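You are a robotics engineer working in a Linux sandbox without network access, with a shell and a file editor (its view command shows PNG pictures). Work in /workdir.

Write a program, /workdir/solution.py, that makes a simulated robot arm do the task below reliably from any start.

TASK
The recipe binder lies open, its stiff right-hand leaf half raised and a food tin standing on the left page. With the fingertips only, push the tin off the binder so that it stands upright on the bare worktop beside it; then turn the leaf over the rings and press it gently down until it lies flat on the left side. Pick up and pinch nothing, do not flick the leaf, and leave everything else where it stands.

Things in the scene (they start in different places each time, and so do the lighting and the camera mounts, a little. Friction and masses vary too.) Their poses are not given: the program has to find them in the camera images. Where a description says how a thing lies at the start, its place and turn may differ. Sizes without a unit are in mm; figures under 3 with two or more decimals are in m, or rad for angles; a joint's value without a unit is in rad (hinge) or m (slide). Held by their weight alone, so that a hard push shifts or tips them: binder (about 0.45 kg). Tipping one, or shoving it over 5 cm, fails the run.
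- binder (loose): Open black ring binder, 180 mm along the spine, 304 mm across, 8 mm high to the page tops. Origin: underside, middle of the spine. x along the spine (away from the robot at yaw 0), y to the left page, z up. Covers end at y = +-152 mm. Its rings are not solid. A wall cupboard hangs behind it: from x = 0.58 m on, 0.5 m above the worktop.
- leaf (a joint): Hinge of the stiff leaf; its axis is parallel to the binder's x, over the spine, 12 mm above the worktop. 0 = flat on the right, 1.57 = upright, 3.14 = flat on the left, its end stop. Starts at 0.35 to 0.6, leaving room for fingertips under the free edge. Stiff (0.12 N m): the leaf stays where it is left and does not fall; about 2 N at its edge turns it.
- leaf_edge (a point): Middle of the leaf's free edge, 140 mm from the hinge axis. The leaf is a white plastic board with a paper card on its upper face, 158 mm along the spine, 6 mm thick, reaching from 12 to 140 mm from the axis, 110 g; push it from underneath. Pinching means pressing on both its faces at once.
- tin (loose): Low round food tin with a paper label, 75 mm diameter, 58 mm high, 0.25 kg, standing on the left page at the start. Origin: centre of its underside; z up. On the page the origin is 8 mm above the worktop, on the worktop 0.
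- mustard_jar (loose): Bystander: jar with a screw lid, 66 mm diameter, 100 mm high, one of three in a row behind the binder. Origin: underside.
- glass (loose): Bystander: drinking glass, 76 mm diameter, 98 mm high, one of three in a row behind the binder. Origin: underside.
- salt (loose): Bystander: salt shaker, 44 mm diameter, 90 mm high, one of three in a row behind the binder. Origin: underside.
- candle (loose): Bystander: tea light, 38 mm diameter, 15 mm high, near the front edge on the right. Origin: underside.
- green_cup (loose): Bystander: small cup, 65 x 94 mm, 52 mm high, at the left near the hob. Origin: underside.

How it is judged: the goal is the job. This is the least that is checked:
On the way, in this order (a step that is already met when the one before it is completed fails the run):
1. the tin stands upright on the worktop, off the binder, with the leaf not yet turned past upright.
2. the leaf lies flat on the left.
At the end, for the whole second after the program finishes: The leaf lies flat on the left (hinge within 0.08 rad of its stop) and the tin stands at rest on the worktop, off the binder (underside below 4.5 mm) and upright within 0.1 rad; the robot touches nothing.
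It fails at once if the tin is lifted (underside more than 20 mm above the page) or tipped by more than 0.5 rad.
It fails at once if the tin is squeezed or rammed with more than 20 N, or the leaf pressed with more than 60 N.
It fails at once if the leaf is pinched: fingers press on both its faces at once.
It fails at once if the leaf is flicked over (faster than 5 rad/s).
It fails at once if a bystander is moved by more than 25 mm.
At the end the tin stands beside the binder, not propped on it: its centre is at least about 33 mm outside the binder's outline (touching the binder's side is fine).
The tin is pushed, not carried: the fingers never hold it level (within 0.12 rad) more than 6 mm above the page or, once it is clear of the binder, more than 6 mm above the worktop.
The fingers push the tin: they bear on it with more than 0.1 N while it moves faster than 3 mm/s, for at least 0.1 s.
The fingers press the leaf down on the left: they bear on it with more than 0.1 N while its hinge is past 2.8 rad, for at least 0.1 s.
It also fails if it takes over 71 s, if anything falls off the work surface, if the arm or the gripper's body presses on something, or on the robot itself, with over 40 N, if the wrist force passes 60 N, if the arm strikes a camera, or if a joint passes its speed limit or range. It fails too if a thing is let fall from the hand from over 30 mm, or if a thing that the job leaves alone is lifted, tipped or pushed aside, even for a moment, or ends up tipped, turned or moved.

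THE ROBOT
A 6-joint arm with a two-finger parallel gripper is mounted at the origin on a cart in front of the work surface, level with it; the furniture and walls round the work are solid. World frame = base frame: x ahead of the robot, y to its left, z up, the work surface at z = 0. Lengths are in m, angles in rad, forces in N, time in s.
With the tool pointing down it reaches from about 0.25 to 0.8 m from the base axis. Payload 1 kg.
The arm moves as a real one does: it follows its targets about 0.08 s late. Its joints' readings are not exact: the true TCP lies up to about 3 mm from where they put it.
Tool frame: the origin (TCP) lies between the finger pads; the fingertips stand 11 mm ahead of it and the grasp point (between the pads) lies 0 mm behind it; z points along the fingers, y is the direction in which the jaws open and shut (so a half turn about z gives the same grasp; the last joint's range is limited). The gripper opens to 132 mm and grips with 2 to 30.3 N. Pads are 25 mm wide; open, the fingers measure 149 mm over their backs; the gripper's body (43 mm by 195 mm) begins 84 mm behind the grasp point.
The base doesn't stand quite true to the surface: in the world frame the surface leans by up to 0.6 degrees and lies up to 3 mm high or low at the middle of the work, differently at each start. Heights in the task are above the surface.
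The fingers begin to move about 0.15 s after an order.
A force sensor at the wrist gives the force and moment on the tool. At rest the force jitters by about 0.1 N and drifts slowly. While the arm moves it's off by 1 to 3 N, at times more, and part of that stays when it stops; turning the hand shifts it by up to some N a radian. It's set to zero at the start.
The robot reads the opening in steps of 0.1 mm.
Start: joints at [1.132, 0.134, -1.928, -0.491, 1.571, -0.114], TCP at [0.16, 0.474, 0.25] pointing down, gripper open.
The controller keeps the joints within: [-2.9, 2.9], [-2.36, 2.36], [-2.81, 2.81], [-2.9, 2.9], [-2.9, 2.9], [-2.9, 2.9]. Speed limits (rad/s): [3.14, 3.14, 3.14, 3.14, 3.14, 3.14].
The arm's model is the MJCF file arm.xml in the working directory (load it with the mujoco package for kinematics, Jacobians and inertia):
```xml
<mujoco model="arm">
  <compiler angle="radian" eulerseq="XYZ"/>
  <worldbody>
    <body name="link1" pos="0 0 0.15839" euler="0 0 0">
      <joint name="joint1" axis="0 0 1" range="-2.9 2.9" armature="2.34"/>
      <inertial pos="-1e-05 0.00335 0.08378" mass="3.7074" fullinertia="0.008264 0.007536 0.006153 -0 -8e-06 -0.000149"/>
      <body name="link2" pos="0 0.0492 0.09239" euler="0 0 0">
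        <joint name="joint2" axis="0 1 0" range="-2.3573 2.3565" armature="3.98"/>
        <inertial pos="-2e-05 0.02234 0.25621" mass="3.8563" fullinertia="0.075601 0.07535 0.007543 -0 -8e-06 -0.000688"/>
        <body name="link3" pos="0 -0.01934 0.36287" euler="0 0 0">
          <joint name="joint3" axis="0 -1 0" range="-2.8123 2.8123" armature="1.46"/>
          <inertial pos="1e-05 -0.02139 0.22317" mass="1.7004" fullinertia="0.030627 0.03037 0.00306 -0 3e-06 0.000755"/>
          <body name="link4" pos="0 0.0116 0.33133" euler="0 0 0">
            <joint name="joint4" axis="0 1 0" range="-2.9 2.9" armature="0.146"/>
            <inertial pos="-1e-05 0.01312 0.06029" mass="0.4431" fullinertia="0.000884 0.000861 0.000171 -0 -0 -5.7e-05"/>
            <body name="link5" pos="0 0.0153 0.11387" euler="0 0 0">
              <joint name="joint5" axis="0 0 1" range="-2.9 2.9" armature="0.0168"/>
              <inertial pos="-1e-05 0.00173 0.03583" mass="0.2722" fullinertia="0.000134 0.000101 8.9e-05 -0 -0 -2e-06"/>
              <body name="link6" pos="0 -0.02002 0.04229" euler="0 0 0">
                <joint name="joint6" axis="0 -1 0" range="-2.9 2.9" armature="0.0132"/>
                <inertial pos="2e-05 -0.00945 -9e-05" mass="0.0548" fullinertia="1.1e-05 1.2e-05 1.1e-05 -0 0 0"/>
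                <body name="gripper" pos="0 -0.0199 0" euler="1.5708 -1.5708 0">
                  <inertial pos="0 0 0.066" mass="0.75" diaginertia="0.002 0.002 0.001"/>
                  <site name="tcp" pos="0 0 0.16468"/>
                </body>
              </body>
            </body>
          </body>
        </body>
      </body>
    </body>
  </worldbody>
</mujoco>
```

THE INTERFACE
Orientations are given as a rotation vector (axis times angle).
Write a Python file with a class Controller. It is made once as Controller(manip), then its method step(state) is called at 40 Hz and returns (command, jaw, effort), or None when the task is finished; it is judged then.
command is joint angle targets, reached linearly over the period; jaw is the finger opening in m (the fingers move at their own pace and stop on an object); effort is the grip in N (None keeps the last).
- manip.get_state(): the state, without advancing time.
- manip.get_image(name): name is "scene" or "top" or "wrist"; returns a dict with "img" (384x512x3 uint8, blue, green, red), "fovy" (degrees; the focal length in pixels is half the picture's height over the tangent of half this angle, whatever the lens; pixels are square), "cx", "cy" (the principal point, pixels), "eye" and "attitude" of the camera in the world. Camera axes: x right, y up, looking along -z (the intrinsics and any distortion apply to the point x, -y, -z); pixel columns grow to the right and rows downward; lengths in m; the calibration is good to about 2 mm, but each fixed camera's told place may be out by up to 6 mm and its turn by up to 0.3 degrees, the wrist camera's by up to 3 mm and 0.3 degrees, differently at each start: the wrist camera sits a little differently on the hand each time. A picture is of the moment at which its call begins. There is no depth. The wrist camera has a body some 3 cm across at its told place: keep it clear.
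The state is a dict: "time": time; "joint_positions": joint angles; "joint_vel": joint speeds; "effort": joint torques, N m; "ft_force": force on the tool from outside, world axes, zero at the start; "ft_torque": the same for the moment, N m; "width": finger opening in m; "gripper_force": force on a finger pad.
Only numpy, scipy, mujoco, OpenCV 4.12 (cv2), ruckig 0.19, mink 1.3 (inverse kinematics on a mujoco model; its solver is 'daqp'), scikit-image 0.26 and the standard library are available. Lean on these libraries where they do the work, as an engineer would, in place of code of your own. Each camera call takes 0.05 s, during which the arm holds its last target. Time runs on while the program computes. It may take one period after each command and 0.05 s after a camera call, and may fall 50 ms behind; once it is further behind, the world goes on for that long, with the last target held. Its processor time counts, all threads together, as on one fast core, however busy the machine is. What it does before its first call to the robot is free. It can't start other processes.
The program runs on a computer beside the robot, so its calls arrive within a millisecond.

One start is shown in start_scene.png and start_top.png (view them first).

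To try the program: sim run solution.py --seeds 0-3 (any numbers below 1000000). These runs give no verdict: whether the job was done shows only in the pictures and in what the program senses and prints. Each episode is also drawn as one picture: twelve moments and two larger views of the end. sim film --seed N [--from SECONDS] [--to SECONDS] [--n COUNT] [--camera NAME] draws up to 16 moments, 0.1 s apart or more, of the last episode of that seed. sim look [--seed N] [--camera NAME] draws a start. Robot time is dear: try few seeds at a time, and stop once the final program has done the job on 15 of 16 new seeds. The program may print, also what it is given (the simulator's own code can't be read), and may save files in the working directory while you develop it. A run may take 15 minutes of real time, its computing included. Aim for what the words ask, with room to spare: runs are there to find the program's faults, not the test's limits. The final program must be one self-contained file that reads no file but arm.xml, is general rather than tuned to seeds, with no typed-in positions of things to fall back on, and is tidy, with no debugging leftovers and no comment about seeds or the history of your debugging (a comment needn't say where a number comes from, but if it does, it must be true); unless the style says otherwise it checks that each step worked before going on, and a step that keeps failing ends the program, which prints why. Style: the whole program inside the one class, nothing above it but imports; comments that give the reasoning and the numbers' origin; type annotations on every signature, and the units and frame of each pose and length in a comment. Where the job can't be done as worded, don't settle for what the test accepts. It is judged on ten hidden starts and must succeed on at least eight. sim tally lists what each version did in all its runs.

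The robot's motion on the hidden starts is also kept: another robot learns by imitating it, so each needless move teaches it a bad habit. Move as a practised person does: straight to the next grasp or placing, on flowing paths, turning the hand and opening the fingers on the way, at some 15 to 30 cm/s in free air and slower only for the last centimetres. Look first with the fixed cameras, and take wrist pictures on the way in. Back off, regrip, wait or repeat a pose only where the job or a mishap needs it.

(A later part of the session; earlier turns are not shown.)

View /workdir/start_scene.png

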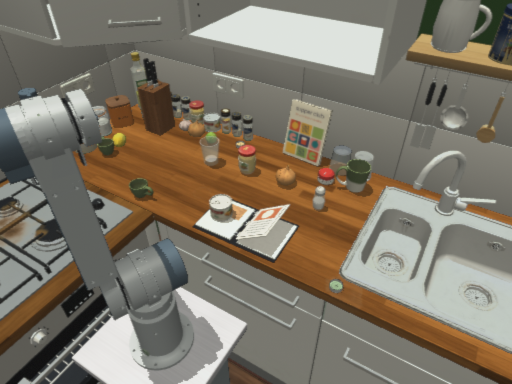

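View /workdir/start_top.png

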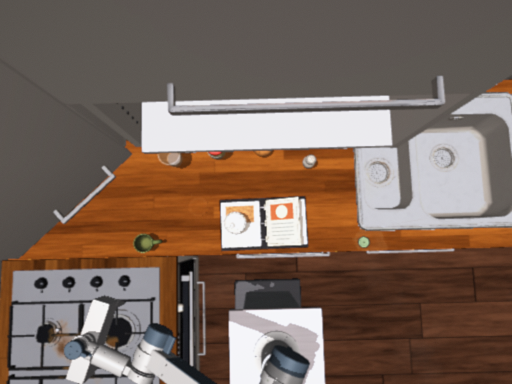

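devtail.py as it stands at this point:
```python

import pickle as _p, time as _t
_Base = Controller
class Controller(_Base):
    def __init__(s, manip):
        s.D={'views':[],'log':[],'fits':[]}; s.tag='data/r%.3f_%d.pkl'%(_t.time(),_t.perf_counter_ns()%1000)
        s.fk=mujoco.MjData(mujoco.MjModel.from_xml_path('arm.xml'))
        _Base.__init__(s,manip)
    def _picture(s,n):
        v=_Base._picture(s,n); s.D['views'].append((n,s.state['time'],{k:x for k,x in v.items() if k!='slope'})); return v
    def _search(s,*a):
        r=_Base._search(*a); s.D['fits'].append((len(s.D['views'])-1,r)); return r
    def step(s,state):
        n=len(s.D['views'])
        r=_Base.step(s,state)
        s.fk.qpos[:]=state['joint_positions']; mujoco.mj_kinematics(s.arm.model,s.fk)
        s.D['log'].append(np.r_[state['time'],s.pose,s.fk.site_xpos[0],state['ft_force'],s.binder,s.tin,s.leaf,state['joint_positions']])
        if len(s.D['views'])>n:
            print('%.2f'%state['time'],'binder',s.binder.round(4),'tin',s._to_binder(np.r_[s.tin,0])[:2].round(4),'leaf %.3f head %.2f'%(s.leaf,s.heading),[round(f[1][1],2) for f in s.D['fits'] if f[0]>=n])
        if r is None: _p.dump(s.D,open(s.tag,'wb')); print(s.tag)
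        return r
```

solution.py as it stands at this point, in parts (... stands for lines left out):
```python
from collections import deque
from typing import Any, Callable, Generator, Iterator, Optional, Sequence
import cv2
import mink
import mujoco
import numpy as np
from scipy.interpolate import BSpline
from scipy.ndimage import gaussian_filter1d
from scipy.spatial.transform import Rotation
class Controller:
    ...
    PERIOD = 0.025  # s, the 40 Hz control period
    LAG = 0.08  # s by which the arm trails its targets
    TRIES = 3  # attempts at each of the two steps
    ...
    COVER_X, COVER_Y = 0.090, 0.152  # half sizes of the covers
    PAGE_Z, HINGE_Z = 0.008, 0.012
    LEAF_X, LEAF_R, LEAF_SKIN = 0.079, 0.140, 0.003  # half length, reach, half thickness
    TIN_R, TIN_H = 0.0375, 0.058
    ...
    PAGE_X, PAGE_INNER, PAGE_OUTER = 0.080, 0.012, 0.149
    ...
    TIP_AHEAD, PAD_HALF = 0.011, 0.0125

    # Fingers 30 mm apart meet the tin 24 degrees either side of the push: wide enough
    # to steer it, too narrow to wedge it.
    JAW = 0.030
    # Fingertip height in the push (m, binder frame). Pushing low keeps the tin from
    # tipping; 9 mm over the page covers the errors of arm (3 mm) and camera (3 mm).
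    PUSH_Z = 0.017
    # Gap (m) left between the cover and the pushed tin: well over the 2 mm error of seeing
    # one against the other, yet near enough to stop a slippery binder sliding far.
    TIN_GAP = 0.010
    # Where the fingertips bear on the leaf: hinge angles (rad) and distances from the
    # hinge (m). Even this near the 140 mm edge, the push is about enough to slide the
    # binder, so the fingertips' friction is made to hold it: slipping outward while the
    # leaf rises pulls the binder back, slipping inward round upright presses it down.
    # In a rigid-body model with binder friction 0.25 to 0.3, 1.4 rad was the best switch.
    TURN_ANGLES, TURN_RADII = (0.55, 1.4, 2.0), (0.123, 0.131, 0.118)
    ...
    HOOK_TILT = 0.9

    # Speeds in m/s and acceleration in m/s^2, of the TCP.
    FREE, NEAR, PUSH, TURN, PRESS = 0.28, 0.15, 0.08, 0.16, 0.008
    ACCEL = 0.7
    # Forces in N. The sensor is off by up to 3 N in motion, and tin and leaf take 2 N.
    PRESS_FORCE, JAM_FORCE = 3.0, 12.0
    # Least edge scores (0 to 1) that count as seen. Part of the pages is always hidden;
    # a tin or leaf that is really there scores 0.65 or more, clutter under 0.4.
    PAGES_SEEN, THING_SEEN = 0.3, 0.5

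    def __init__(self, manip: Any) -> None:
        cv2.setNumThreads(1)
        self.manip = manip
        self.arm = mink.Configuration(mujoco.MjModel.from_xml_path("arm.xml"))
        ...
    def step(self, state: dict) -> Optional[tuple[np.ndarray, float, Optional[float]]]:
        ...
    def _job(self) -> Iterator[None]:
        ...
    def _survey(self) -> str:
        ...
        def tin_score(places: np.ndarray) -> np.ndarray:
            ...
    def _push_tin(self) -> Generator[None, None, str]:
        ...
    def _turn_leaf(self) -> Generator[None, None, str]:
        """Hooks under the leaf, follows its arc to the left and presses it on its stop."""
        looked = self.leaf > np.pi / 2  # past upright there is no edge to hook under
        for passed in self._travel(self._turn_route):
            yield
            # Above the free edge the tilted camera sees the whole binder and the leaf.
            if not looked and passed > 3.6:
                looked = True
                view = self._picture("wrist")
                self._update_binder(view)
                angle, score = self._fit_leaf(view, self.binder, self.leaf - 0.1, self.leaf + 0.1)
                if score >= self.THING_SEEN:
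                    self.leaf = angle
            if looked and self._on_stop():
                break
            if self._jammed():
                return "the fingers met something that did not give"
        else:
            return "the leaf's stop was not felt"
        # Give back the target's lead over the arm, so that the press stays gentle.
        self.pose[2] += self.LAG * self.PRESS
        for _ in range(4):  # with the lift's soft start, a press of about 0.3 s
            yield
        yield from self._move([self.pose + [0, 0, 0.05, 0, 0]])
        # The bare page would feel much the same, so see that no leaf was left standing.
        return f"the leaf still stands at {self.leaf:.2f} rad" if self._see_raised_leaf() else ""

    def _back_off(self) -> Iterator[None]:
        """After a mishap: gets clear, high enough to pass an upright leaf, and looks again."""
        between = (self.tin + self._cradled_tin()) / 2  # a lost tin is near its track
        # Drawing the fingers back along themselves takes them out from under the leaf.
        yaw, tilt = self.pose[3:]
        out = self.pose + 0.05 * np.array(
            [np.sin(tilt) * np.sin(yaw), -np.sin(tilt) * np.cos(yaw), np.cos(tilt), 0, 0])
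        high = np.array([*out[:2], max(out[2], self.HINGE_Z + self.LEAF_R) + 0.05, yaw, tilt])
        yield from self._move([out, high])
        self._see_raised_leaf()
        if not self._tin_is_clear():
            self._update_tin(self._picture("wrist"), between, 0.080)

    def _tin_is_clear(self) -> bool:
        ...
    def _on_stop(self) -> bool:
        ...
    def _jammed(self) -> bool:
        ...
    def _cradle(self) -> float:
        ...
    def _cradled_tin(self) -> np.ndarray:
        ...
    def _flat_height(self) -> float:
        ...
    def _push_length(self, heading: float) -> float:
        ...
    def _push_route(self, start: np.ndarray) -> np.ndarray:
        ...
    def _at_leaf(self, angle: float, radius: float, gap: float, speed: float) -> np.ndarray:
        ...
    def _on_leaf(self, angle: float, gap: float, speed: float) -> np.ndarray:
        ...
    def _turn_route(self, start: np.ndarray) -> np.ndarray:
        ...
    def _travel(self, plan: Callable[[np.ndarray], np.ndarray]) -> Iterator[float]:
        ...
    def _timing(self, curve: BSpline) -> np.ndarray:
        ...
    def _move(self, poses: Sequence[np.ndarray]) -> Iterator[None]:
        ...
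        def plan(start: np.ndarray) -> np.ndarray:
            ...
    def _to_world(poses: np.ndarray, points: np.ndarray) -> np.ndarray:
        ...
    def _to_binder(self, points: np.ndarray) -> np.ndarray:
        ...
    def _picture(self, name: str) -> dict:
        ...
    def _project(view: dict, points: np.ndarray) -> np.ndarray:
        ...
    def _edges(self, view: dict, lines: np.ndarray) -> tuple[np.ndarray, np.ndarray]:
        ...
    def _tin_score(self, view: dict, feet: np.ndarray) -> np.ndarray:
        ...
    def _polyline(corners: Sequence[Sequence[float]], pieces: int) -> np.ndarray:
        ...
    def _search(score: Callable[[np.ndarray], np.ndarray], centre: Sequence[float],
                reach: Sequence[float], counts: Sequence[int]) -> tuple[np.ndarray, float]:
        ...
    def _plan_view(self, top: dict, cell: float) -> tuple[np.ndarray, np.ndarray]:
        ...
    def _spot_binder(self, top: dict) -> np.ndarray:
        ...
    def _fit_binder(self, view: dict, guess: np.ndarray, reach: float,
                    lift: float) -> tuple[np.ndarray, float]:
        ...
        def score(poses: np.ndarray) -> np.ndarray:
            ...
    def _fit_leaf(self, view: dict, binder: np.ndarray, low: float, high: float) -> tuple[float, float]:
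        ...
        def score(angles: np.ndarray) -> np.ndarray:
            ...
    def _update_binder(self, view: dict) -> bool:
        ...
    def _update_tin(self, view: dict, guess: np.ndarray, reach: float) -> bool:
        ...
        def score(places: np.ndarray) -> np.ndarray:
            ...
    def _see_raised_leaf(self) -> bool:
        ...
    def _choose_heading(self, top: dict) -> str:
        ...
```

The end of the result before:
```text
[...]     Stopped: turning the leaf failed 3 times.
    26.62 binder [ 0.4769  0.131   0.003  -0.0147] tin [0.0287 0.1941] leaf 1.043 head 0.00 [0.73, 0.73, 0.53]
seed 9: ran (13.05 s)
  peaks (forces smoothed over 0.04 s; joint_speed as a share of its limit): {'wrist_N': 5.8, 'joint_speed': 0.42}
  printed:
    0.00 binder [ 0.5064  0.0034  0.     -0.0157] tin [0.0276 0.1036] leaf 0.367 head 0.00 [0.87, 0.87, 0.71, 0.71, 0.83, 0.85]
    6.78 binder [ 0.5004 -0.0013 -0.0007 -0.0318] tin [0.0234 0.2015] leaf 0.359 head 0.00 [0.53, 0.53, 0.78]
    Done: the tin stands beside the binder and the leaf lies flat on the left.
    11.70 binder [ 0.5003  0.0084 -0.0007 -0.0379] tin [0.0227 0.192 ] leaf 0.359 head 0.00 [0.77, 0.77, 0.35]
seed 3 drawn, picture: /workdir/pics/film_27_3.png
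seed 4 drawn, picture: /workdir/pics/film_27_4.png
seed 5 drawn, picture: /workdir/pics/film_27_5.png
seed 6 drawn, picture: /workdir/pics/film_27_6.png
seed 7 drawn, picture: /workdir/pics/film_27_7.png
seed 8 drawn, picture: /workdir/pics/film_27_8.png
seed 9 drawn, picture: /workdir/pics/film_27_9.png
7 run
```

```bash
cd /workdir; cat > summ.py <<'E'
import pickle,sys,numpy as np
for f in sys.argv[1:]:
    D=pickle.load(open(f,'rb'));L=np.array(D['log']);t=L[:,0];V=D['views']
    i4=np.searchsorted(t,V[4][1])+2;B=L[i4,12:16];c,s=np.cos(B[3]),np.sin(B[3]);R=np.array([[c,s,0],[-s,c,0],[0,0,1]])
    P=(L[:,6:9]-B[:3])@R.T;m=(t>t[i4]+2)&(t<V[5][1] if len(V)>5 else t>0)
    i2=np.searchsorted(t,V[2][1])+2;mp=(t>t[i2]+.5)&(t<V[3][1]);F=L[:,9:12]
    e=np.searchsorted(t,V[5][1])+1 if len(V)>5 else -1;e=min(e,len(t)-1)
    print(f[5:],'B',B[:2].round(3),'leaf %.2f'%L[i4,18],'stop z %.1f'%(P[m,2].min()*1e3),'tin y %.0f'%((R@np.r_[L[i4,16:18]-B[:2],0])[1]*1e3),'pushF %.1f'%np.linalg.norm(F[mp]-F[i2:i2+15].mean(0),axis=1).max(),'slide',(R@(L[e,12:15]-B[:3])*1e3)[:2].round(1),'yaw %.3f'%(L[e,15]-B[3]),'T %.1f'%t[-1],'q6 %.2f'%L[:,24].min(),[round(x[1][1],2) for x in D['fits'] if x[0] in(2,3,4)])
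E
python summ.py data/r*
```

```text
r1799219525.853.pkl B [ 0.458 -0.037] leaf 0.49 stop z 27.0 tin y 204 pushF 4.4 slide [0. 0.] yaw 0.000 T 25.7 q6 -2.60 [0.47, 0.48, 0.75, 0.98, 0.58, 0.59, 0.69]
r1799219525.854.pkl B [0.466 0.021] leaf 0.49 stop z 26.8 tin y 205 pushF 4.7 slide [0. 0.] yaw 0.000 T 26.4 q6 -2.45 [0.47, 0.48, 0.83, 0.95, 0.59, 0.59, 0.83]
r1799219675.999.pkl B [0.466 0.021] leaf 0.48 stop z 26.6 tin y 213 pushF 4.5 slide [ 0.9 11.4] yaw -0.001 T 13.8 q6 -2.45 [0.47, 0.48, 0.83, 0.94, 0.59, 0.59, 0.83]
r1799219696.878.pkl B [0.466 0.021] leaf 0.48 stop z 26.6 tin y 213 pushF 4.5 slide [ 1.3 23.4] yaw -0.007 T 11.9 q6 -2.45 [0.47, 0.48, 0.83, 0.94, 0.59, 0.59, 0.83]
r1799219893.624.pkl B [0.467 0.021] leaf 0.48 stop z 26.6 tin y 212 pushF 4.5 slide [3.4 0.9] yaw -0.023 T 11.9 q6 -2.45 [0.47, 0.48, 0.83, 0.95, 0.59, 0.59, 0.82]
r1799219893.625.pkl B [0.482 0.05 ] leaf 0.42 stop z 26.8 tin y 210 pushF 5.1 slide [3.5 0.9] yaw -0.017 T 11.9 q6 -2.41 [0.43, 0.48, 0.82, 0.96, 0.48, 0.5, 0.85]
r1799219893.642.pkl B [ 0.458 -0.037] leaf 0.49 stop z 27.2 tin y 211 pushF 4.4 slide [4.5 0.9] yaw -0.015 T 12.1 q6 -2.61 [0.47, 0.48, 0.75, 0.99, 0.58, 0.59, 0.65]
r1799220015.752_221.pkl B [ 0.465 -0.069] leaf 0.53 stop z 25.8 tin y 201 pushF 3.7 slide [ 4.  10.7] yaw -0.014 T 11.8 q6 -2.63 [0.48, 0.48, 0.79, 0.83, 0.58, 0.58, 0.76]
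r1799220015.796_462.pkl B [ 0.484 -0.067] leaf 0.57 stop z 27.1 tin y 200 pushF 3.7 slide [0.5 7.1] yaw -0.014 T 11.7 q6 -2.48 [0.46, 0.46, 0.78, 0.95, 0.59, 0.59, 0.65]
r1799220015.801_644.pkl B [ 0.46  -0.049] leaf 0.52 stop z 25.2 tin y 203 pushF 3.9 slide [1.9 1.9] yaw -0.010 T 11.7 q6 -2.54 [0.45, 0.45, 0.76, 0.95, 0.61, 0.61, 0.77]
r1799220015.807_331.pkl B [ 0.497 -0.014] leaf 0.35 stop z 25.5 tin y 202 pushF 2.5 slide [ 0.7 11.3] yaw -0.030 T 11.9 q6 -2.49 [0.46, 0.46, 0.81, 0.91, 0.53, 0.53, 0.82]
r1799220038.635_304.pkl B [0.478 0.144] leaf 0.54 stop z 26.4 tin y 201 pushF 4.2 slide [5.1 2.2] yaw -0.002 T 11.2 q6 -2.39 [0.53, 0.53, 0.83, 0.95, 0.59, 0.6, 0.72]
r1799220040.735_558.pkl B [0.477 0.124] leaf 0.38 stop z 26.9 tin y 201 pushF 2.8 slide [ 3.8 10.8] yaw -0.007 T 26.6 q6 -2.32 [0.51, 0.51, 0.76, 0.95, 0.58, 0.58, 0.79]
r1799220041.599_471.pkl B [ 0.5   -0.001] leaf 0.36 stop z 25.0 tin y 202 pushF 2.9 slide [-0.4  9.7] yaw -0.006 T 11.7 q6 -2.47 [0.42, 0.42, 0.75, 0.89, 0.53, 0.53, 0.78]
```

```bash
cd /workdir; python - <<'E'
s=open('solution.py').read()
def rep(a,b):
    global s
    assert s.count(a)==1,a
    s=s.replace(a,b)
def between(a,b,new):
    global s
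    i=s.index(a);j=s.index(b,i);s=s[:i]+new+s[j:]
rep("TIN_GAP = 0.010","TIN_GAP = 0.007")
rep("well over the 2 mm error","more than the 3 mm error")
between("        for _ in range(4):  # with the lift","    def _back_off",'''        # The flat leaf lies 7 mm above the bare page: the height felt tells which this is.
        on_leaf = self._to_binder(self.pose[:3])[2] > self._flat_height() - 0.0035
        for _ in range(4):  # with the lift's soft start, a press of about 0.3 s
            yield
        yield from self._move([self.pose + [0, 0, 0.05, 0, 0]])
        if not on_leaf and self._see_raised_leaf():
            return f"the leaf was left standing at {self.leaf:.2f} rad"
        return ""

''')
rep('''    # a tin or leaf that is really there scores 0.65 or more, clutter under 0.4.''','''    # a tin or leaf that is really there scores about 0.65 or more.''')
open('solution.py','w').write(s)
t=open('devtail.py').read()
t=t.replace("        if len(s.D['views'])>n:\n","        if r is None: s._see_raised_leaf(); s.D['log'].append(s.D['log'][-1].copy()); s.D['log'][-1][12:16]=s.binder\n        if 0:\n")
open('devtail.py','w').write(t)
E
cat solution.py; awk 'length>100' solution.py | wc -l
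```

```bash
cd /workdir; sim film --seed 7 --from 3.3 --to 4.8 --n 16 --camera wrist
```

```text
from collections import deque
from typing import Any, Callable, Generator, Iterator, Optional, Sequence

import cv2
import mink
import mujoco
import numpy as np
from scipy.interpolate import BSpline
from scipy.ndimage import gaussian_filter1d
from scipy.spatial.transform import Rotation


class Controller:
    """Pushes the tin off the binder, then turns the leaf over and presses it flat.

    The fingers stay slightly apart throughout and never grip: their two edges cradle
    the round tin, and later lift the leaf from underneath. The fixed cameras give the
    first estimate, and wrist pictures taken on the way correct it.

    Units are m, rad, s and N. Frames and poses:
      world        the robot's base frame: x ahead, y left, z up.
      binder       origin under the middle of the spine, x along it, y to the left page.
      binder pose  (x, y, z, yaw) of the binder frame in the world.
      hand pose    (x, y, z, yaw, tilt) of the TCP in the world. At yaw = tilt = 0 the
                   fingers point down, the jaws open along x and the wrist camera is on
                   the left. Tilt swings the fingertips to the left about the jaws' axis.
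      route        rows of (hand pose, top speed in m/s): a B-spline's control points.
    """

    PERIOD = 0.025  # s, the 40 Hz control period
    LAG = 0.08  # s by which the arm trails its targets
    TRIES = 3  # attempts at each of the two steps

    # Sizes from the task description; m, binder frame.
    COVER_X, COVER_Y = 0.090, 0.152  # half sizes of the covers
    PAGE_Z, HINGE_Z = 0.008, 0.012
    LEAF_X, LEAF_R, LEAF_SKIN = 0.079, 0.140, 0.003  # half length, reach, half thickness
    TIN_R, TIN_H = 0.0375, 0.058
    # The white of a page, measured in wrist pictures; m, binder frame.
    PAGE_X, PAGE_INNER, PAGE_OUTER = 0.080, 0.012, 0.149
    # A fingertip, from the robot's description; m, tool frame.
    TIP_AHEAD, PAD_HALF = 0.011, 0.0125

    # Fingers 30 mm apart meet the tin 24 degrees either side of the push: wide enough
    # to steer it, too narrow to wedge it.
    JAW = 0.030
    # Fingertip height in the push (m, binder frame). Pushing low keeps the tin from
    # tipping; 9 mm over the page covers the errors of arm (3 mm) and camera (3 mm).
    PUSH_Z = 0.017
    # Gap (m) left between the cover and the pushed tin: more than the 3 mm error of seeing
    # one against the other, yet near enough to stop a slippery binder sliding far.
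    TIN_GAP = 0.007
    # Where the fingertips bear on the leaf: hinge angles (rad) and distances from the
    # hinge (m). Even this near the 140 mm edge, the push is about enough to slide the
    # binder, so the fingertips' friction is made to hold it: slipping outward while the
    # leaf rises pulls the binder back, slipping inward round upright presses it down.
    # In a rigid-body model with binder friction 0.25 to 0.3, 1.4 rad was the best switch.
    TURN_ANGLES, TURN_RADII = (0.55, 1.4, 2.0), (0.123, 0.131, 0.118)
    # Tilt for reaching under the leaf; much more would take joint 6 to its limit.
    HOOK_TILT = 0.9

    # Speeds in m/s and acceleration in m/s^2, of the TCP.
    FREE, NEAR, PUSH, TURN, PRESS = 0.28, 0.15, 0.08, 0.16, 0.008
    ACCEL = 0.7
    # Forces in N. The sensor is off by up to 3 N in motion, and tin and leaf take 2 N.
    PRESS_FORCE, JAM_FORCE = 3.0, 12.0
    # Least edge scores (0 to 1) that count as seen. Part of the pages is always hidden;
    # a tin or leaf that is really there scores about 0.65 or more.
    PAGES_SEEN, THING_SEEN = 0.3, 0.5

    def __init__(self, manip: Any) -> None:
        cv2.setNumThreads(1)
        self.manip = manip
        self.arm = mink.Configuration(mujoco.MjModel.from_xml_path("arm.xml"))
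        self.reach = mink.FrameTask("tcp", "site", position_cost=1.0, orientation_cost=1.0)
        self.limits = [mink.ConfigurationLimit(self.arm.model)]
        self.state = manip.get_state()
        self.arm.update(self.state["joint_positions"])
        tool = self.arm.get_transform_frame_to_world("tcp", "site").as_matrix()
        # The commanded hand pose (world); the arm starts pointing down.
        self.pose = np.array([*tool[:3, 3], np.arctan2(-tool[0, 0], tool[1, 0]), 0.0])
        self.forces: deque = deque(maxlen=8)  # the last 0.2 s of wrist force; N, world
        self.binder = np.zeros(4)  # binder pose; world
        self.scene_binder = np.zeros(4)  # the same as the scene camera first saw it
        self.scene_error = np.zeros(4)  # that less the true pose, once the wrist has looked
        self.tin = np.zeros(2)  # x, y of the tin's axis; m, world
        self.leaf = 0.0  # hinge angle; rad
        self.heading = 0.0  # direction of the push; rad, anticlockwise from the binder's y
        self.job = self._job()

    def step(self, state: dict) -> Optional[tuple[np.ndarray, float, Optional[float]]]:
        """Advances the job by one period and turns its hand pose into joint targets."""
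        self.state = state
        self.forces.append(np.array(state["ft_force"]))
        try:
            next(self.job)
        except StopIteration:
            return None
        pointing_down = np.array([[0.0, 1.0, 0.0], [1.0, 0.0, 0.0], [0.0, 0.0, -1.0]])
        attitude = Rotation.from_euler("ZX", self.pose[3:]).as_matrix() @ pointing_down
        self.reach.set_target(
            mink.SE3.from_rotation_and_translation(mink.SO3.from_matrix(attitude), self.pose[:3]))
        for _ in range(2):  # the last solution is under 10 mm away: two Newton steps do
            change = mink.solve_ik(self.arm, [self.reach], 1.0, "daqp", 1e-6, limits=self.limits)
            self.arm.integrate_inplace(change, 1.0)
        return self.arm.q.copy(), self.JAW, None

    # ------------------------------------------------------------------ the job

    def _job(self) -> Iterator[None]:
        """The whole task; yields once per period. Each step returns its trouble, or ''."""
        trouble = self._survey()
        if trouble:
            print(f"Stopped before moving: {trouble}.")
            return
        for name, attempt in (("Pushing the tin", self._push_tin),
                              ("Turning the leaf", self._turn_leaf)):
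            for _ in range(self.TRIES):
                trouble = yield from attempt()
                if not trouble:
                    break
                print(f"{name}: {trouble}.")
                yield from self._back_off()
            else:
                print(f"Stopped: {name.lower()} failed {self.TRIES} times.")
                return
        print("Done: the tin stands beside the binder and the leaf lies flat on the left.")

    def _survey(self) -> str:
        """Finds binder, tin and leaf with the fixed cameras and picks the push's heading."""
        top, scene = self._picture("top"), self._picture("scene")
        rough = self._spot_binder(top)
        # Each camera is out by up to 10 mm in its own way, so each gets its own binder
        # pose, and tin and leaf are measured against that.
        self.binder, top_score = self._fit_binder(top, rough, 0.008, 0.0)
        self.scene_binder, scene_score = self._fit_binder(scene, self.binder, 0.020, 0.0)
        if min(top_score, scene_score) < self.PAGES_SEEN:
            return "the binder was not found"

        def tin_score(places: np.ndarray) -> np.ndarray:
            """Both cameras' mean score for tins at places (m, binder frame)."""
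            feet = np.c_[places, np.full(len(places), self.PAGE_Z)]
            return (self._tin_score(top, self._to_world(self.binder, feet))
                    + self._tin_score(scene, self._to_world(self.scene_binder, feet))) / 2

        page_middle = (self.PAGE_INNER + self.PAGE_OUTER) / 2
        place, score = self._search(tin_score, [0.0, page_middle], [0.060, 0.040], [41, 27])
        if score < self.THING_SEEN:
            return "the tin was not found on the left page"
        self.tin = self._to_world(self.binder, np.array([*place, 0.0]))[:2]
        # The leaf starts at 0.35 to 0.6 rad; the search is a little wider.
        self.leaf, _ = self._fit_leaf(scene, self.scene_binder, 0.25, 0.7)
        return self._choose_heading(top)

    def _push_tin(self) -> Generator[None, None, str]:
        """Comes down between spine and tin and pushes the tin off, in one sweep."""
        if self._tin_is_clear():
            return ""
        looked = False
        for passed in self._travel(self._push_route):
            yield
            # Over the spine the wrist camera sees page and tin past the fingers.
            if not looked and passed > 2.0:
                looked = True
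                view = self._picture("wrist")
                if self._update_binder(view):
                    self.scene_error = self.scene_binder - self.binder
                self._update_tin(view, self.tin, 0.030)
            if self._jammed():
                return "the fingers met something that did not give"
        # The hand turns back here anyway, with its camera right over the tin.
        if not self._update_tin(self._picture("wrist"), self._cradled_tin(), 0.030):
            return "the tin was not seen standing in front of the fingers"
        return "" if self._tin_is_clear() else "the tin is still on the binder"

    def _turn_leaf(self) -> Generator[None, None, str]:
        """Hooks under the leaf, follows its arc to the left and presses it on its stop."""
        looked = self.leaf > np.pi / 2  # past upright there is no edge to hook under
        for passed in self._travel(self._turn_route):
            yield
            # Above the free edge the tilted camera sees the whole binder and the leaf.
            if not looked and passed > 3.6:
                looked = True
                view = self._picture("wrist")
                self._update_binder(view)
                angle, score = self._fit_leaf(view, self.binder, self.leaf - 0.1, self.leaf + 0.1)
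                if score >= self.THING_SEEN:
                    self.leaf = angle
            if looked and self._on_stop():
                break
            if self._jammed():
                return "the fingers met something that did not give"
        else:
            return "the leaf's stop was not felt"
        # Give back the target's lead over the arm, so that the press stays gentle.
        self.pose[2] += self.LAG * self.PRESS
        # The flat leaf lies 7 mm above the bare page: the height felt tells which this is.
        on_leaf = self._to_binder(self.pose[:3])[2] > self._flat_height() - 0.0035
        for _ in range(4):  # with the lift's soft start, a press of about 0.3 s
            yield
        yield from self._move([self.pose + [0, 0, 0.05, 0, 0]])
        if not on_leaf and self._see_raised_leaf():
            return f"the leaf was left standing at {self.leaf:.2f} rad"
        return ""

    def _back_off(self) -> Iterator[None]:
        """After a mishap: gets clear, high enough to pass an upright leaf, and looks again."""
        between = (self.tin + self._cradled_tin()) / 2  # a lost tin is near its track
        # Drawing the fingers back along themselves takes them out from under the leaf.
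        yaw, tilt = self.pose[3:]
        out = self.pose + 0.05 * np.array(
            [np.sin(tilt) * np.sin(yaw), -np.sin(tilt) * np.cos(yaw), np.cos(tilt), 0, 0])
        high = np.array([*out[:2], max(out[2], self.HINGE_Z + self.LEAF_R) + 0.05, yaw, tilt])
        yield from self._move([out, high])
        self._see_raised_leaf()
        if not self._tin_is_clear():
            self._update_tin(self._picture("wrist"), between, 0.080)

    def _tin_is_clear(self) -> bool:
        """Whether the whole tin stands outside the covers."""
        outside = np.abs(self._to_binder(np.array([*self.tin, 0.0]))[:2]) - [self.COVER_X, self.COVER_Y]
        return bool(np.linalg.norm(np.maximum(outside, 0.0)) > self.TIN_R)

    def _on_stop(self) -> bool:
        """Whether the fingertips, low over the left page, have just met something hard."""
        _, left, height = self._to_binder(self.pose[:3])
        # The stop shows as a step within the last 0.2 s, whatever the sensor's offset.
        rise = self.forces[-1][2] - np.median(self.forces, axis=0)[2]
        return bool(left > 0 and height < self._flat_height() + 0.012 and rise > self.PRESS_FORCE)

    def _jammed(self) -> bool:
        """Whether the wrist bears more than any part of the job needs."""
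        return bool(np.linalg.norm(self.forces[-1]) > self.JAM_FORCE)

    # ------------------------------------------------------------------- routes

    def _cradle(self) -> float:
        """Distance (m) from the TCP to the axis of a tin that touches both fingers."""
        return self.PAD_HALF + float(np.sqrt(self.TIN_R ** 2 - (self.JAW / 2) ** 2))

    def _cradled_tin(self) -> np.ndarray:
        """Where (x, y; m, world) a tin stands that touches both fingers."""
        return self.pose[:2] + self._cradle() * np.array([-np.sin(self.pose[3]), np.cos(self.pose[3])])

    def _flat_height(self) -> float:
        """TCP height (m, binder frame) with the fingertips on the flat leaf."""
        return self.HINGE_Z + self.LEAF_SKIN + self.TIP_AHEAD

    def _push_length(self, heading: float) -> float:
        """How far (m) the tin must slide along heading to stand clear of the left cover."""
        left = self._to_binder(np.array([*self.tin, 0.0]))[1]
        return (self.COVER_Y + self.TIN_R + self.TIN_GAP - left) / np.cos(heading)

    def _push_route(self, start: np.ndarray) -> np.ndarray:
        """Route (world) from the hand pose start over the tin, down behind it and on."""
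        yaw = self.binder[3] + self.heading
        touch, low = -self._cradle(), self.PUSH_Z + self.TIP_AHEAD
        rows = np.array([  # along the push from the tin's axis (m), TCP height (m), speed
            [0.020, 0.170, self.FREE],
            [touch - 0.010, 0.140, self.NEAR],
            [touch - 0.017, 0.090, self.NEAR],
            [touch - 0.015, low + 0.015, self.NEAR],
            [touch - 0.011, low, self.PUSH],
            [touch, low, self.PUSH / 2],  # meet the tin softly
            [touch + 0.015, low, self.PUSH],
            [touch + self._push_length(self.heading), low, self.PUSH]])
        points = self._to_world(np.array([*self.tin, self.binder[2], yaw]),
                                np.c_[np.zeros(len(rows)), rows[:, :2]])
        return np.vstack([[*start, self.FREE],
                          np.c_[points, np.tile([yaw, 0.0], (len(rows), 1)), rows[:, 2]]])

    def _at_leaf(self, angle: float, radius: float, gap: float, speed: float) -> np.ndarray:
        """A route row (world) for the fingertips' leading corner by a leaf at angle (rad).

        The corner lies radius (m) from the hinge and gap (m) under the leaf's underside.
        The hand comes upright as the leaf goes over, which keeps the corner on the leaf
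        and ends with the fingertips square on it.
        """
        tilt = np.interp(angle, [0.8, np.pi - 0.15], [self.HOOK_TILT, 0.0])
< truncated lines 280-309 >
...af, 0.04, self.NEAR)
            rows += [np.array([*behind[:2], start[2], *behind[3:]]), behind]
        rows.append(self._on_leaf(self.leaf, 0.012, self.PUSH))
        # Points about 0.12 rad apart keep the spline within 0.5 mm of the arc.
        for angle in np.linspace(self.leaf, np.pi - 0.15, 22):
            speed = np.interp(angle, [np.pi - 0.5, np.pi - 0.15], [self.TURN, self.PUSH])
            rows.append(self._on_leaf(angle, 0.0, speed))
        # Creep from 5 mm short of the expected stop to 10 mm past it, until it is felt.
        rows += [self._on_leaf(np.pi, gap, self.PRESS) for gap in (0.005, 0.0, -0.010)]
        return np.array(rows)

    # ------------------------------------------------------------------- motion

    def _travel(self, plan: Callable[[np.ndarray], np.ndarray]) -> Iterator[float]:
        """Moves self.pose along the route that plan makes from the present hand pose.

        Yields once per period the number of the control point being passed. The route is
        made anew each period and eased in, so a new estimate bends it without a stop.
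        """
        start = self.pose.copy()
        route = plan(start)
        count = len(route)
        degree = min(3, count - 1)
        knots = np.r_[np.zeros(degree), np.linspace(0, 1, count - degree + 1), np.ones(degree)]
        basis = BSpline(knots, np.eye(count), degree)
        eased = route.copy()
        for weights in basis(self._timing(BSpline(knots, route, degree))):
            # Two lags of 0.08 s in series: a correction is complete in about 0.4 s.
            eased += 0.3 * (plan(start) - eased)
            route += 0.3 * (eased - route)
            self.pose = weights @ route[:, :5]
            yield float(weights @ np.arange(count))

    def _timing(self, curve: BSpline) -> np.ndarray:
        """The curve's parameter at each period: rest to rest, within speed and acceleration."""
        along = (1 - np.cos(np.linspace(0, np.pi, 600))) / 2  # densest where the hand is slow
        rows = curve(along)
        # A turn of the hand counts as the travel of a point 0.15 m up the gripper.
        steps = np.diff(rows[:, :5] * [1, 1, 1, 0.15, 0.15], axis=0)
        length = np.linalg.norm(steps, axis=1) + 1e-9
        bend = np.linalg.norm(np.diff(steps / length[:, None], axis=0), axis=1) / length[1:]
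        limit = np.r_[0.0, np.minimum(rows[1:-1, 5] ** 2, self.ACCEL / (bend + 1e-9)), 0.0]
        # Speed squared changes by at most 2 * ACCEL per metre, forwards and backwards.
        gain = 2 * self.ACCEL * np.r_[0.0, np.cumsum(length)]
        speed = np.sqrt(np.min(limit + np.abs(gain[:, None] - gain), axis=1))
        times = np.r_[0.0, np.cumsum(2 * length / (speed[1:] + speed[:-1]))]
        ticks = np.arange(-0.05, times[-1] + 0.1, self.PERIOD)
        # A light smoothing in time takes the jerk out.
        return gaussian_filter1d(np.interp(ticks, times, along), 1.5, mode="nearest")

    def _move(self, poses: Sequence[np.ndarray]) -> Iterator[None]:
        """Moves in free air past the hand poses (world) and stops at the last."""
        def plan(start: np.ndarray) -> np.ndarray:
            return np.array([[*pose, self.FREE] for pose in (start, *poses)])

        for _ in self._travel(plan):
            yield

    # ------------------------------------------------------------------- frames

    @staticmethod
    def _to_world(poses: np.ndarray, points: np.ndarray) -> np.ndarray:
        """Points (m) of frames with poses (x, y, z, yaw), in the world; broadcasts."""
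        cos, sin = np.cos(poses[..., 3]), np.sin(poses[..., 3])
        return np.stack([poses[..., 0] + cos * points[..., 0] - sin * points[..., 1],
                         poses[..., 1] + sin * points[..., 0] + cos * points[..., 1],
                         poses[..., 2] + points[..., 2]], axis=-1)

    def _to_binder(self, points: np.ndarray) -> np.ndarray:
        """World points (m) in the binder frame."""
        return self._to_world(np.array([0.0, 0.0, 0.0, -self.binder[3]]), points - self.binder[:3])

    # ------------------------------------------------------------------- vision

    def _picture(self, name: str) -> dict:
        """A camera's picture, with its rotation matrix, focal length and edge image."""
        view = dict(self.manip.get_image(name))
        view["axes"] = Rotation.from_rotvec(view["attitude"]).as_matrix()
        view["focal"] = view["img"].shape[0] / 2 / np.tan(np.radians(view["fovy"]) / 2)
        # Paper and tin are bright in blue, wood and covers dark. The logarithm makes an
        # edge as strong in shadow as in light; its offset keeps the noise of black down.
        blue = cv2.GaussianBlur(np.log(view["img"][..., 0].astype(np.float32) + 40), (0, 0), 0.8)
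        view["slope"] = cv2.merge([cv2.Sobel(blue, -1, 1, 0, scale=1 / 8),
                                   cv2.Sobel(blue, -1, 0, 1, scale=1 / 8)])
        return view

    @staticmethod
    def _project(view: dict, points: np.ndarray) -> np.ndarray:
        """Pixel (column, row) of world points (m)."""
        local = (points - view["eye"]) @ view["axes"]
        scale = view["focal"] / -local[..., 2]
        return np.stack([view["cx"] + scale * local[..., 0],
                         view["cy"] - scale * local[..., 1]], axis=-1).astype(np.float32)

    def _edges(self, view: dict, lines: np.ndarray) -> tuple[np.ndarray, np.ndarray]:
        """Brightness slopes across and along the segments of polylines (m, world).

        lines is (candidates, points, 3). The slope across is positive where the bright
        side is on the left, as for a white sheet gone round anticlockwise.
        """
        pixels = self._project(view, lines)
        run = np.diff(pixels, axis=1)
        slope = cv2.remap(view["slope"], pixels[:, :-1] + run / 2, None, cv2.INTER_LINEAR)
        size = np.hypot(run[..., 0], run[..., 1]) + 1e-6
        return ((slope[..., 0] * run[..., 1] - slope[..., 1] * run[..., 0]) / size,
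                (slope[..., 0] * run[..., 0] + slope[..., 1] * run[..., 1]) / size)

    def _tin_score(self, view: dict, feet: np.ndarray) -> np.ndarray:
        """How well tins standing at feet (m, world) fit the picture, by their rims; up to 1."""
        turn = np.linspace(0, 2 * np.pi, 41)
        rim = np.c_[self.TIN_R * np.cos(turn), self.TIN_R * np.sin(turn), np.full(41, self.TIN_H)]
        across, along = self._edges(view, feet[:, None] + rim)
        # The rim is faint, and may be lighter or darker than what lies behind it.
        return np.tanh((np.abs(across) - np.abs(along)) / 0.04).mean(axis=1)

    @staticmethod
    def _polyline(corners: Sequence[Sequence[float]], pieces: int) -> np.ndarray:
        """The corners joined by straight lines, each cut into pieces."""
        count = len(corners)
        return BSpline(np.r_[0, np.arange(count), count - 1], np.array(corners), 1)(
            np.linspace(0, count - 1, (count - 1) * pieces + 1))

    @staticmethod
    def _search(score: Callable[[np.ndarray], np.ndarray], centre: Sequence[float],
                reach: Sequence[float], counts: Sequence[int]) -> tuple[np.ndarray, float]:
        """The best parameters within centre +- reach, and their score, on ever finer grids."""
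        best, span = np.array(centre, float), np.array(reach, float)
        for _ in range(5):
            axes = [np.linspace(c - s, c + s, n) for c, s, n in zip(best, span, counts)]
            grid = np.stack(np.meshgrid(*axes), axis=-1).reshape(-1, len(best))
            scores = score(grid)
            best = grid[np.argmax(scores)]
            span = 1.2 * span / np.maximum(np.array(counts) - 1, 1)
            counts = np.minimum(counts, 3)
        return best, float(scores.max())

    def _plan_view(self, top: dict, cell: float) -> tuple[np.ndarray, np.ndarray]:
        """The top picture laid on the worktop in cells (m), and each cell's world point (m)."""
        # The arm's reach, 0.8 m, bounds the map.
        x, y = np.meshgrid(np.arange(0.1, 0.8, cell), np.arange(-0.7, 0.7, cell), indexing="ij")
        points = np.stack([x, y, np.zeros_like(x)], axis=-1)
        return cv2.remap(top["img"], self._project(top, points), None, cv2.INTER_LINEAR), points

    def _spot_binder(self, top: dict) -> np.ndarray:
        """A rough binder pose (world): the best match for two white pages on a dark ground."""
        cell, half_x, half_y = 0.004, 30, 45  # the template overlaps the covers by 30 mm
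        picture, points = self._plan_view(top, cell)
        blue = picture[..., 0].astype(np.float32)
        patch = cell * np.stack(np.mgrid[-half_x:half_x + 1, -half_y:half_y + 1, :1], axis=-1)[:, :, 0]
        matches = []
        for yaw in np.arange(-0.6, 0.61, 0.04):
            x, y, _ = np.abs(self._to_world(np.array([0, 0, 0, -yaw]), patch)).transpose(2, 0, 1)
            pages = (x < self.PAGE_X) & (y > self.PAGE_INNER) & (y < self.PAGE_OUTER)
            match = cv2.matchTemplate(blue, pages.astype(np.float32), cv2.TM_CCOEFF_NORMED)
            _, peak, _, (column, row) = cv2.minMaxLoc(match)
            matches.append((peak, *points[row + half_x, column + half_y], yaw))
        return np.array(max(matches)[1:])

    def _fit_binder(self, view: dict, guess: np.ndarray, reach: float,
                    lift: float) -> tuple[np.ndarray, float]:
        """Binder pose (world) and score, within reach (m) sideways and lift (m) in height."""
        x, inner, outer, z = self.PAGE_X, self.PAGE_INNER, self.PAGE_OUTER, self.PAGE_Z
        # Round the left page, then round both. The leaf hides part of the right one.
        outline = self._polyline([
            (-x, inner, z), (x, inner, z), (x, outer, z), (-x, outer, z), (-x, inner, z),
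            (-x, -outer, z), (x, -outer, z), (x, inner, z)], 8)

        def score(poses: np.ndarray) -> np.ndarray:
            across, along = self._edges(view, self._to_world(poses[:, None], outline))
            # Saturating lets a long faint edge outvote a short strong one.
            return np.tanh(np.maximum(across - np.abs(along), 0) / 0.2).mean(axis=1)

        count = 2 * round(reach / 0.002) + 1
        pose, _ = self._search(score, guess, [reach, reach, lift, 0.02], [count, count, 3 if lift else 1, 3])
        # Height trades against place along the line of sight, so look again round the best.
        return self._search(score, pose, [0.002, 0.002, lift / 2, 0.01], [5, 5, 5 if lift else 1, 5])

    def _fit_leaf(self, view: dict, binder: np.ndarray, low: float, high: float) -> tuple[float, float]:
        """Hinge angle (rad) between low and high, and its score, for a binder pose (world)."""
        # x and radius of the three free sides; near the hinge they say little of the angle.
        x, radius = self._polyline([(-self.LEAF_X, 0.05), (-self.LEAF_X, self.LEAF_R),
                                    (self.LEAF_X, self.LEAF_R), (self.LEAF_X, 0.05)], 12).T

        def score(angles: np.ndarray) -> np.ndarray:
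            points = np.stack(np.broadcast_arrays(
                x, -radius * np.cos(angles), self.HINGE_Z + radius * np.sin(angles)), axis=-1)
            across, along = self._edges(view, self._to_world(binder, points))
            return np.tanh((np.abs(across) - np.abs(along)) / 0.1).mean(axis=1)

        angle, best = self._search(score, [(low + high) / 2], [(high - low) / 2], [151])
        return float(angle[0]), best

    def _update_binder(self, view: dict) -> bool:
        """Corrects the binder pose from a wrist picture; False if it is not seen."""
        pose, score = self._fit_binder(view, self.binder, 0.016, 0.008)
        if score >= self.PAGES_SEEN:
            self.binder = pose
        return score >= self.PAGES_SEEN

    def _update_tin(self, view: dict, guess: np.ndarray, reach: float) -> bool:
        """Finds the upright tin within reach (m) of guess (m, world); False if it is not seen."""
        on_page = self._to_binder(np.array([*guess, 0.0]))[1] < self.COVER_Y
        level = self.binder[2] + self.PAGE_Z * on_page

        def score(places: np.ndarray) -> np.ndarray:
            return self._tin_score(view, np.c_[places, np.full(len(places), level)])

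        count = 2 * round(reach / 0.001) + 1  # the rim is about 1 mm wide
        place, best = self._search(score, guess, [reach, reach], [count, count])
        if best >= self.THING_SEEN:
            self.tin = place
        return best >= self.THING_SEEN

    def _see_raised_leaf(self) -> bool:
        """Whether the scene camera sees the leaf standing up; updates binder and leaf."""
        scene = self._picture("scene")
        binder, score = self._fit_binder(scene, self.binder + self.scene_error, 0.040, 0.0)
        if score >= self.PAGES_SEEN:
            self.binder = binder - self.scene_error
        # Within 0.3 rad of flat, the pages' own edges would pass for the leaf's.
        angle, score = self._fit_leaf(scene, self.binder + self.scene_error, 0.3, np.pi - 0.3)
        if score >= self.THING_SEEN:
            self.leaf = angle
        return score >= self.THING_SEEN

    def _choose_heading(self, top: dict) -> str:
        """Picks the straightest push whose track beyond the binder is bare worktop."""
        cell = 0.004
        picture, points = self._plan_view(top, cell)
        beyond = np.max(np.abs(self._to_binder(points)[..., :2]) - [self.COVER_X, self.COVER_Y], axis=-1)
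        # Bare worktop has the hue and saturation of the wood round the binder, lit or shaded.
        hue, saturation, _ = cv2.split(cv2.cvtColor(picture, cv2.COLOR_BGR2HSV).astype(np.float32))
        surround = (beyond > 0.015) & (beyond < 0.05)
        bare = ((np.abs(hue - np.median(hue[surround])) < 6)
                & (saturation > 0.75 * np.median(saturation[surround])))
        # The wooden floor can pass for worktop, but the binder shows how near that reaches:
        # with the 30 mm of room asked for below, the tin stays behind its nearest corner.
        bare &= points[..., 0] > points[beyond < 0, 0].min() - 0.030
        # The binder is no obstacle, nor are specks smaller than 8 mm.
        bare = cv2.morphologyEx((bare | (beyond < 0.012)).astype(np.uint8), cv2.MORPH_CLOSE, np.ones((2, 2)))
        room = cell * cv2.distanceTransform(bare, cv2.DIST_L2, 5) - self.TIN_R
        choices = []
        for heading in np.linspace(-0.5, 0.5, 21):
            ahead = np.array([-np.sin(self.binder[3] + heading), np.cos(self.binder[3] + heading)])
            track = self.tin + np.linspace(0.5, 1, 6)[:, None] * self._push_length(heading) * ahead
            rows, columns = np.round((track - points[0, 0, :2]) / cell).astype(int).T
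            # 30 mm to spare is plenty; with less, more room comes before a straighter push.
            choices.append((min(room[rows, columns].min(), 0.030), -abs(heading), heading))
        spare, _, self.heading = max(choices)
        return "" if spare > 0 else "there is no bare worktop for the tin beside the binder"
9
```

```text
picture: /workdir/pics/part_3_7.png
```

View /workdir/pics/part_3_7.png

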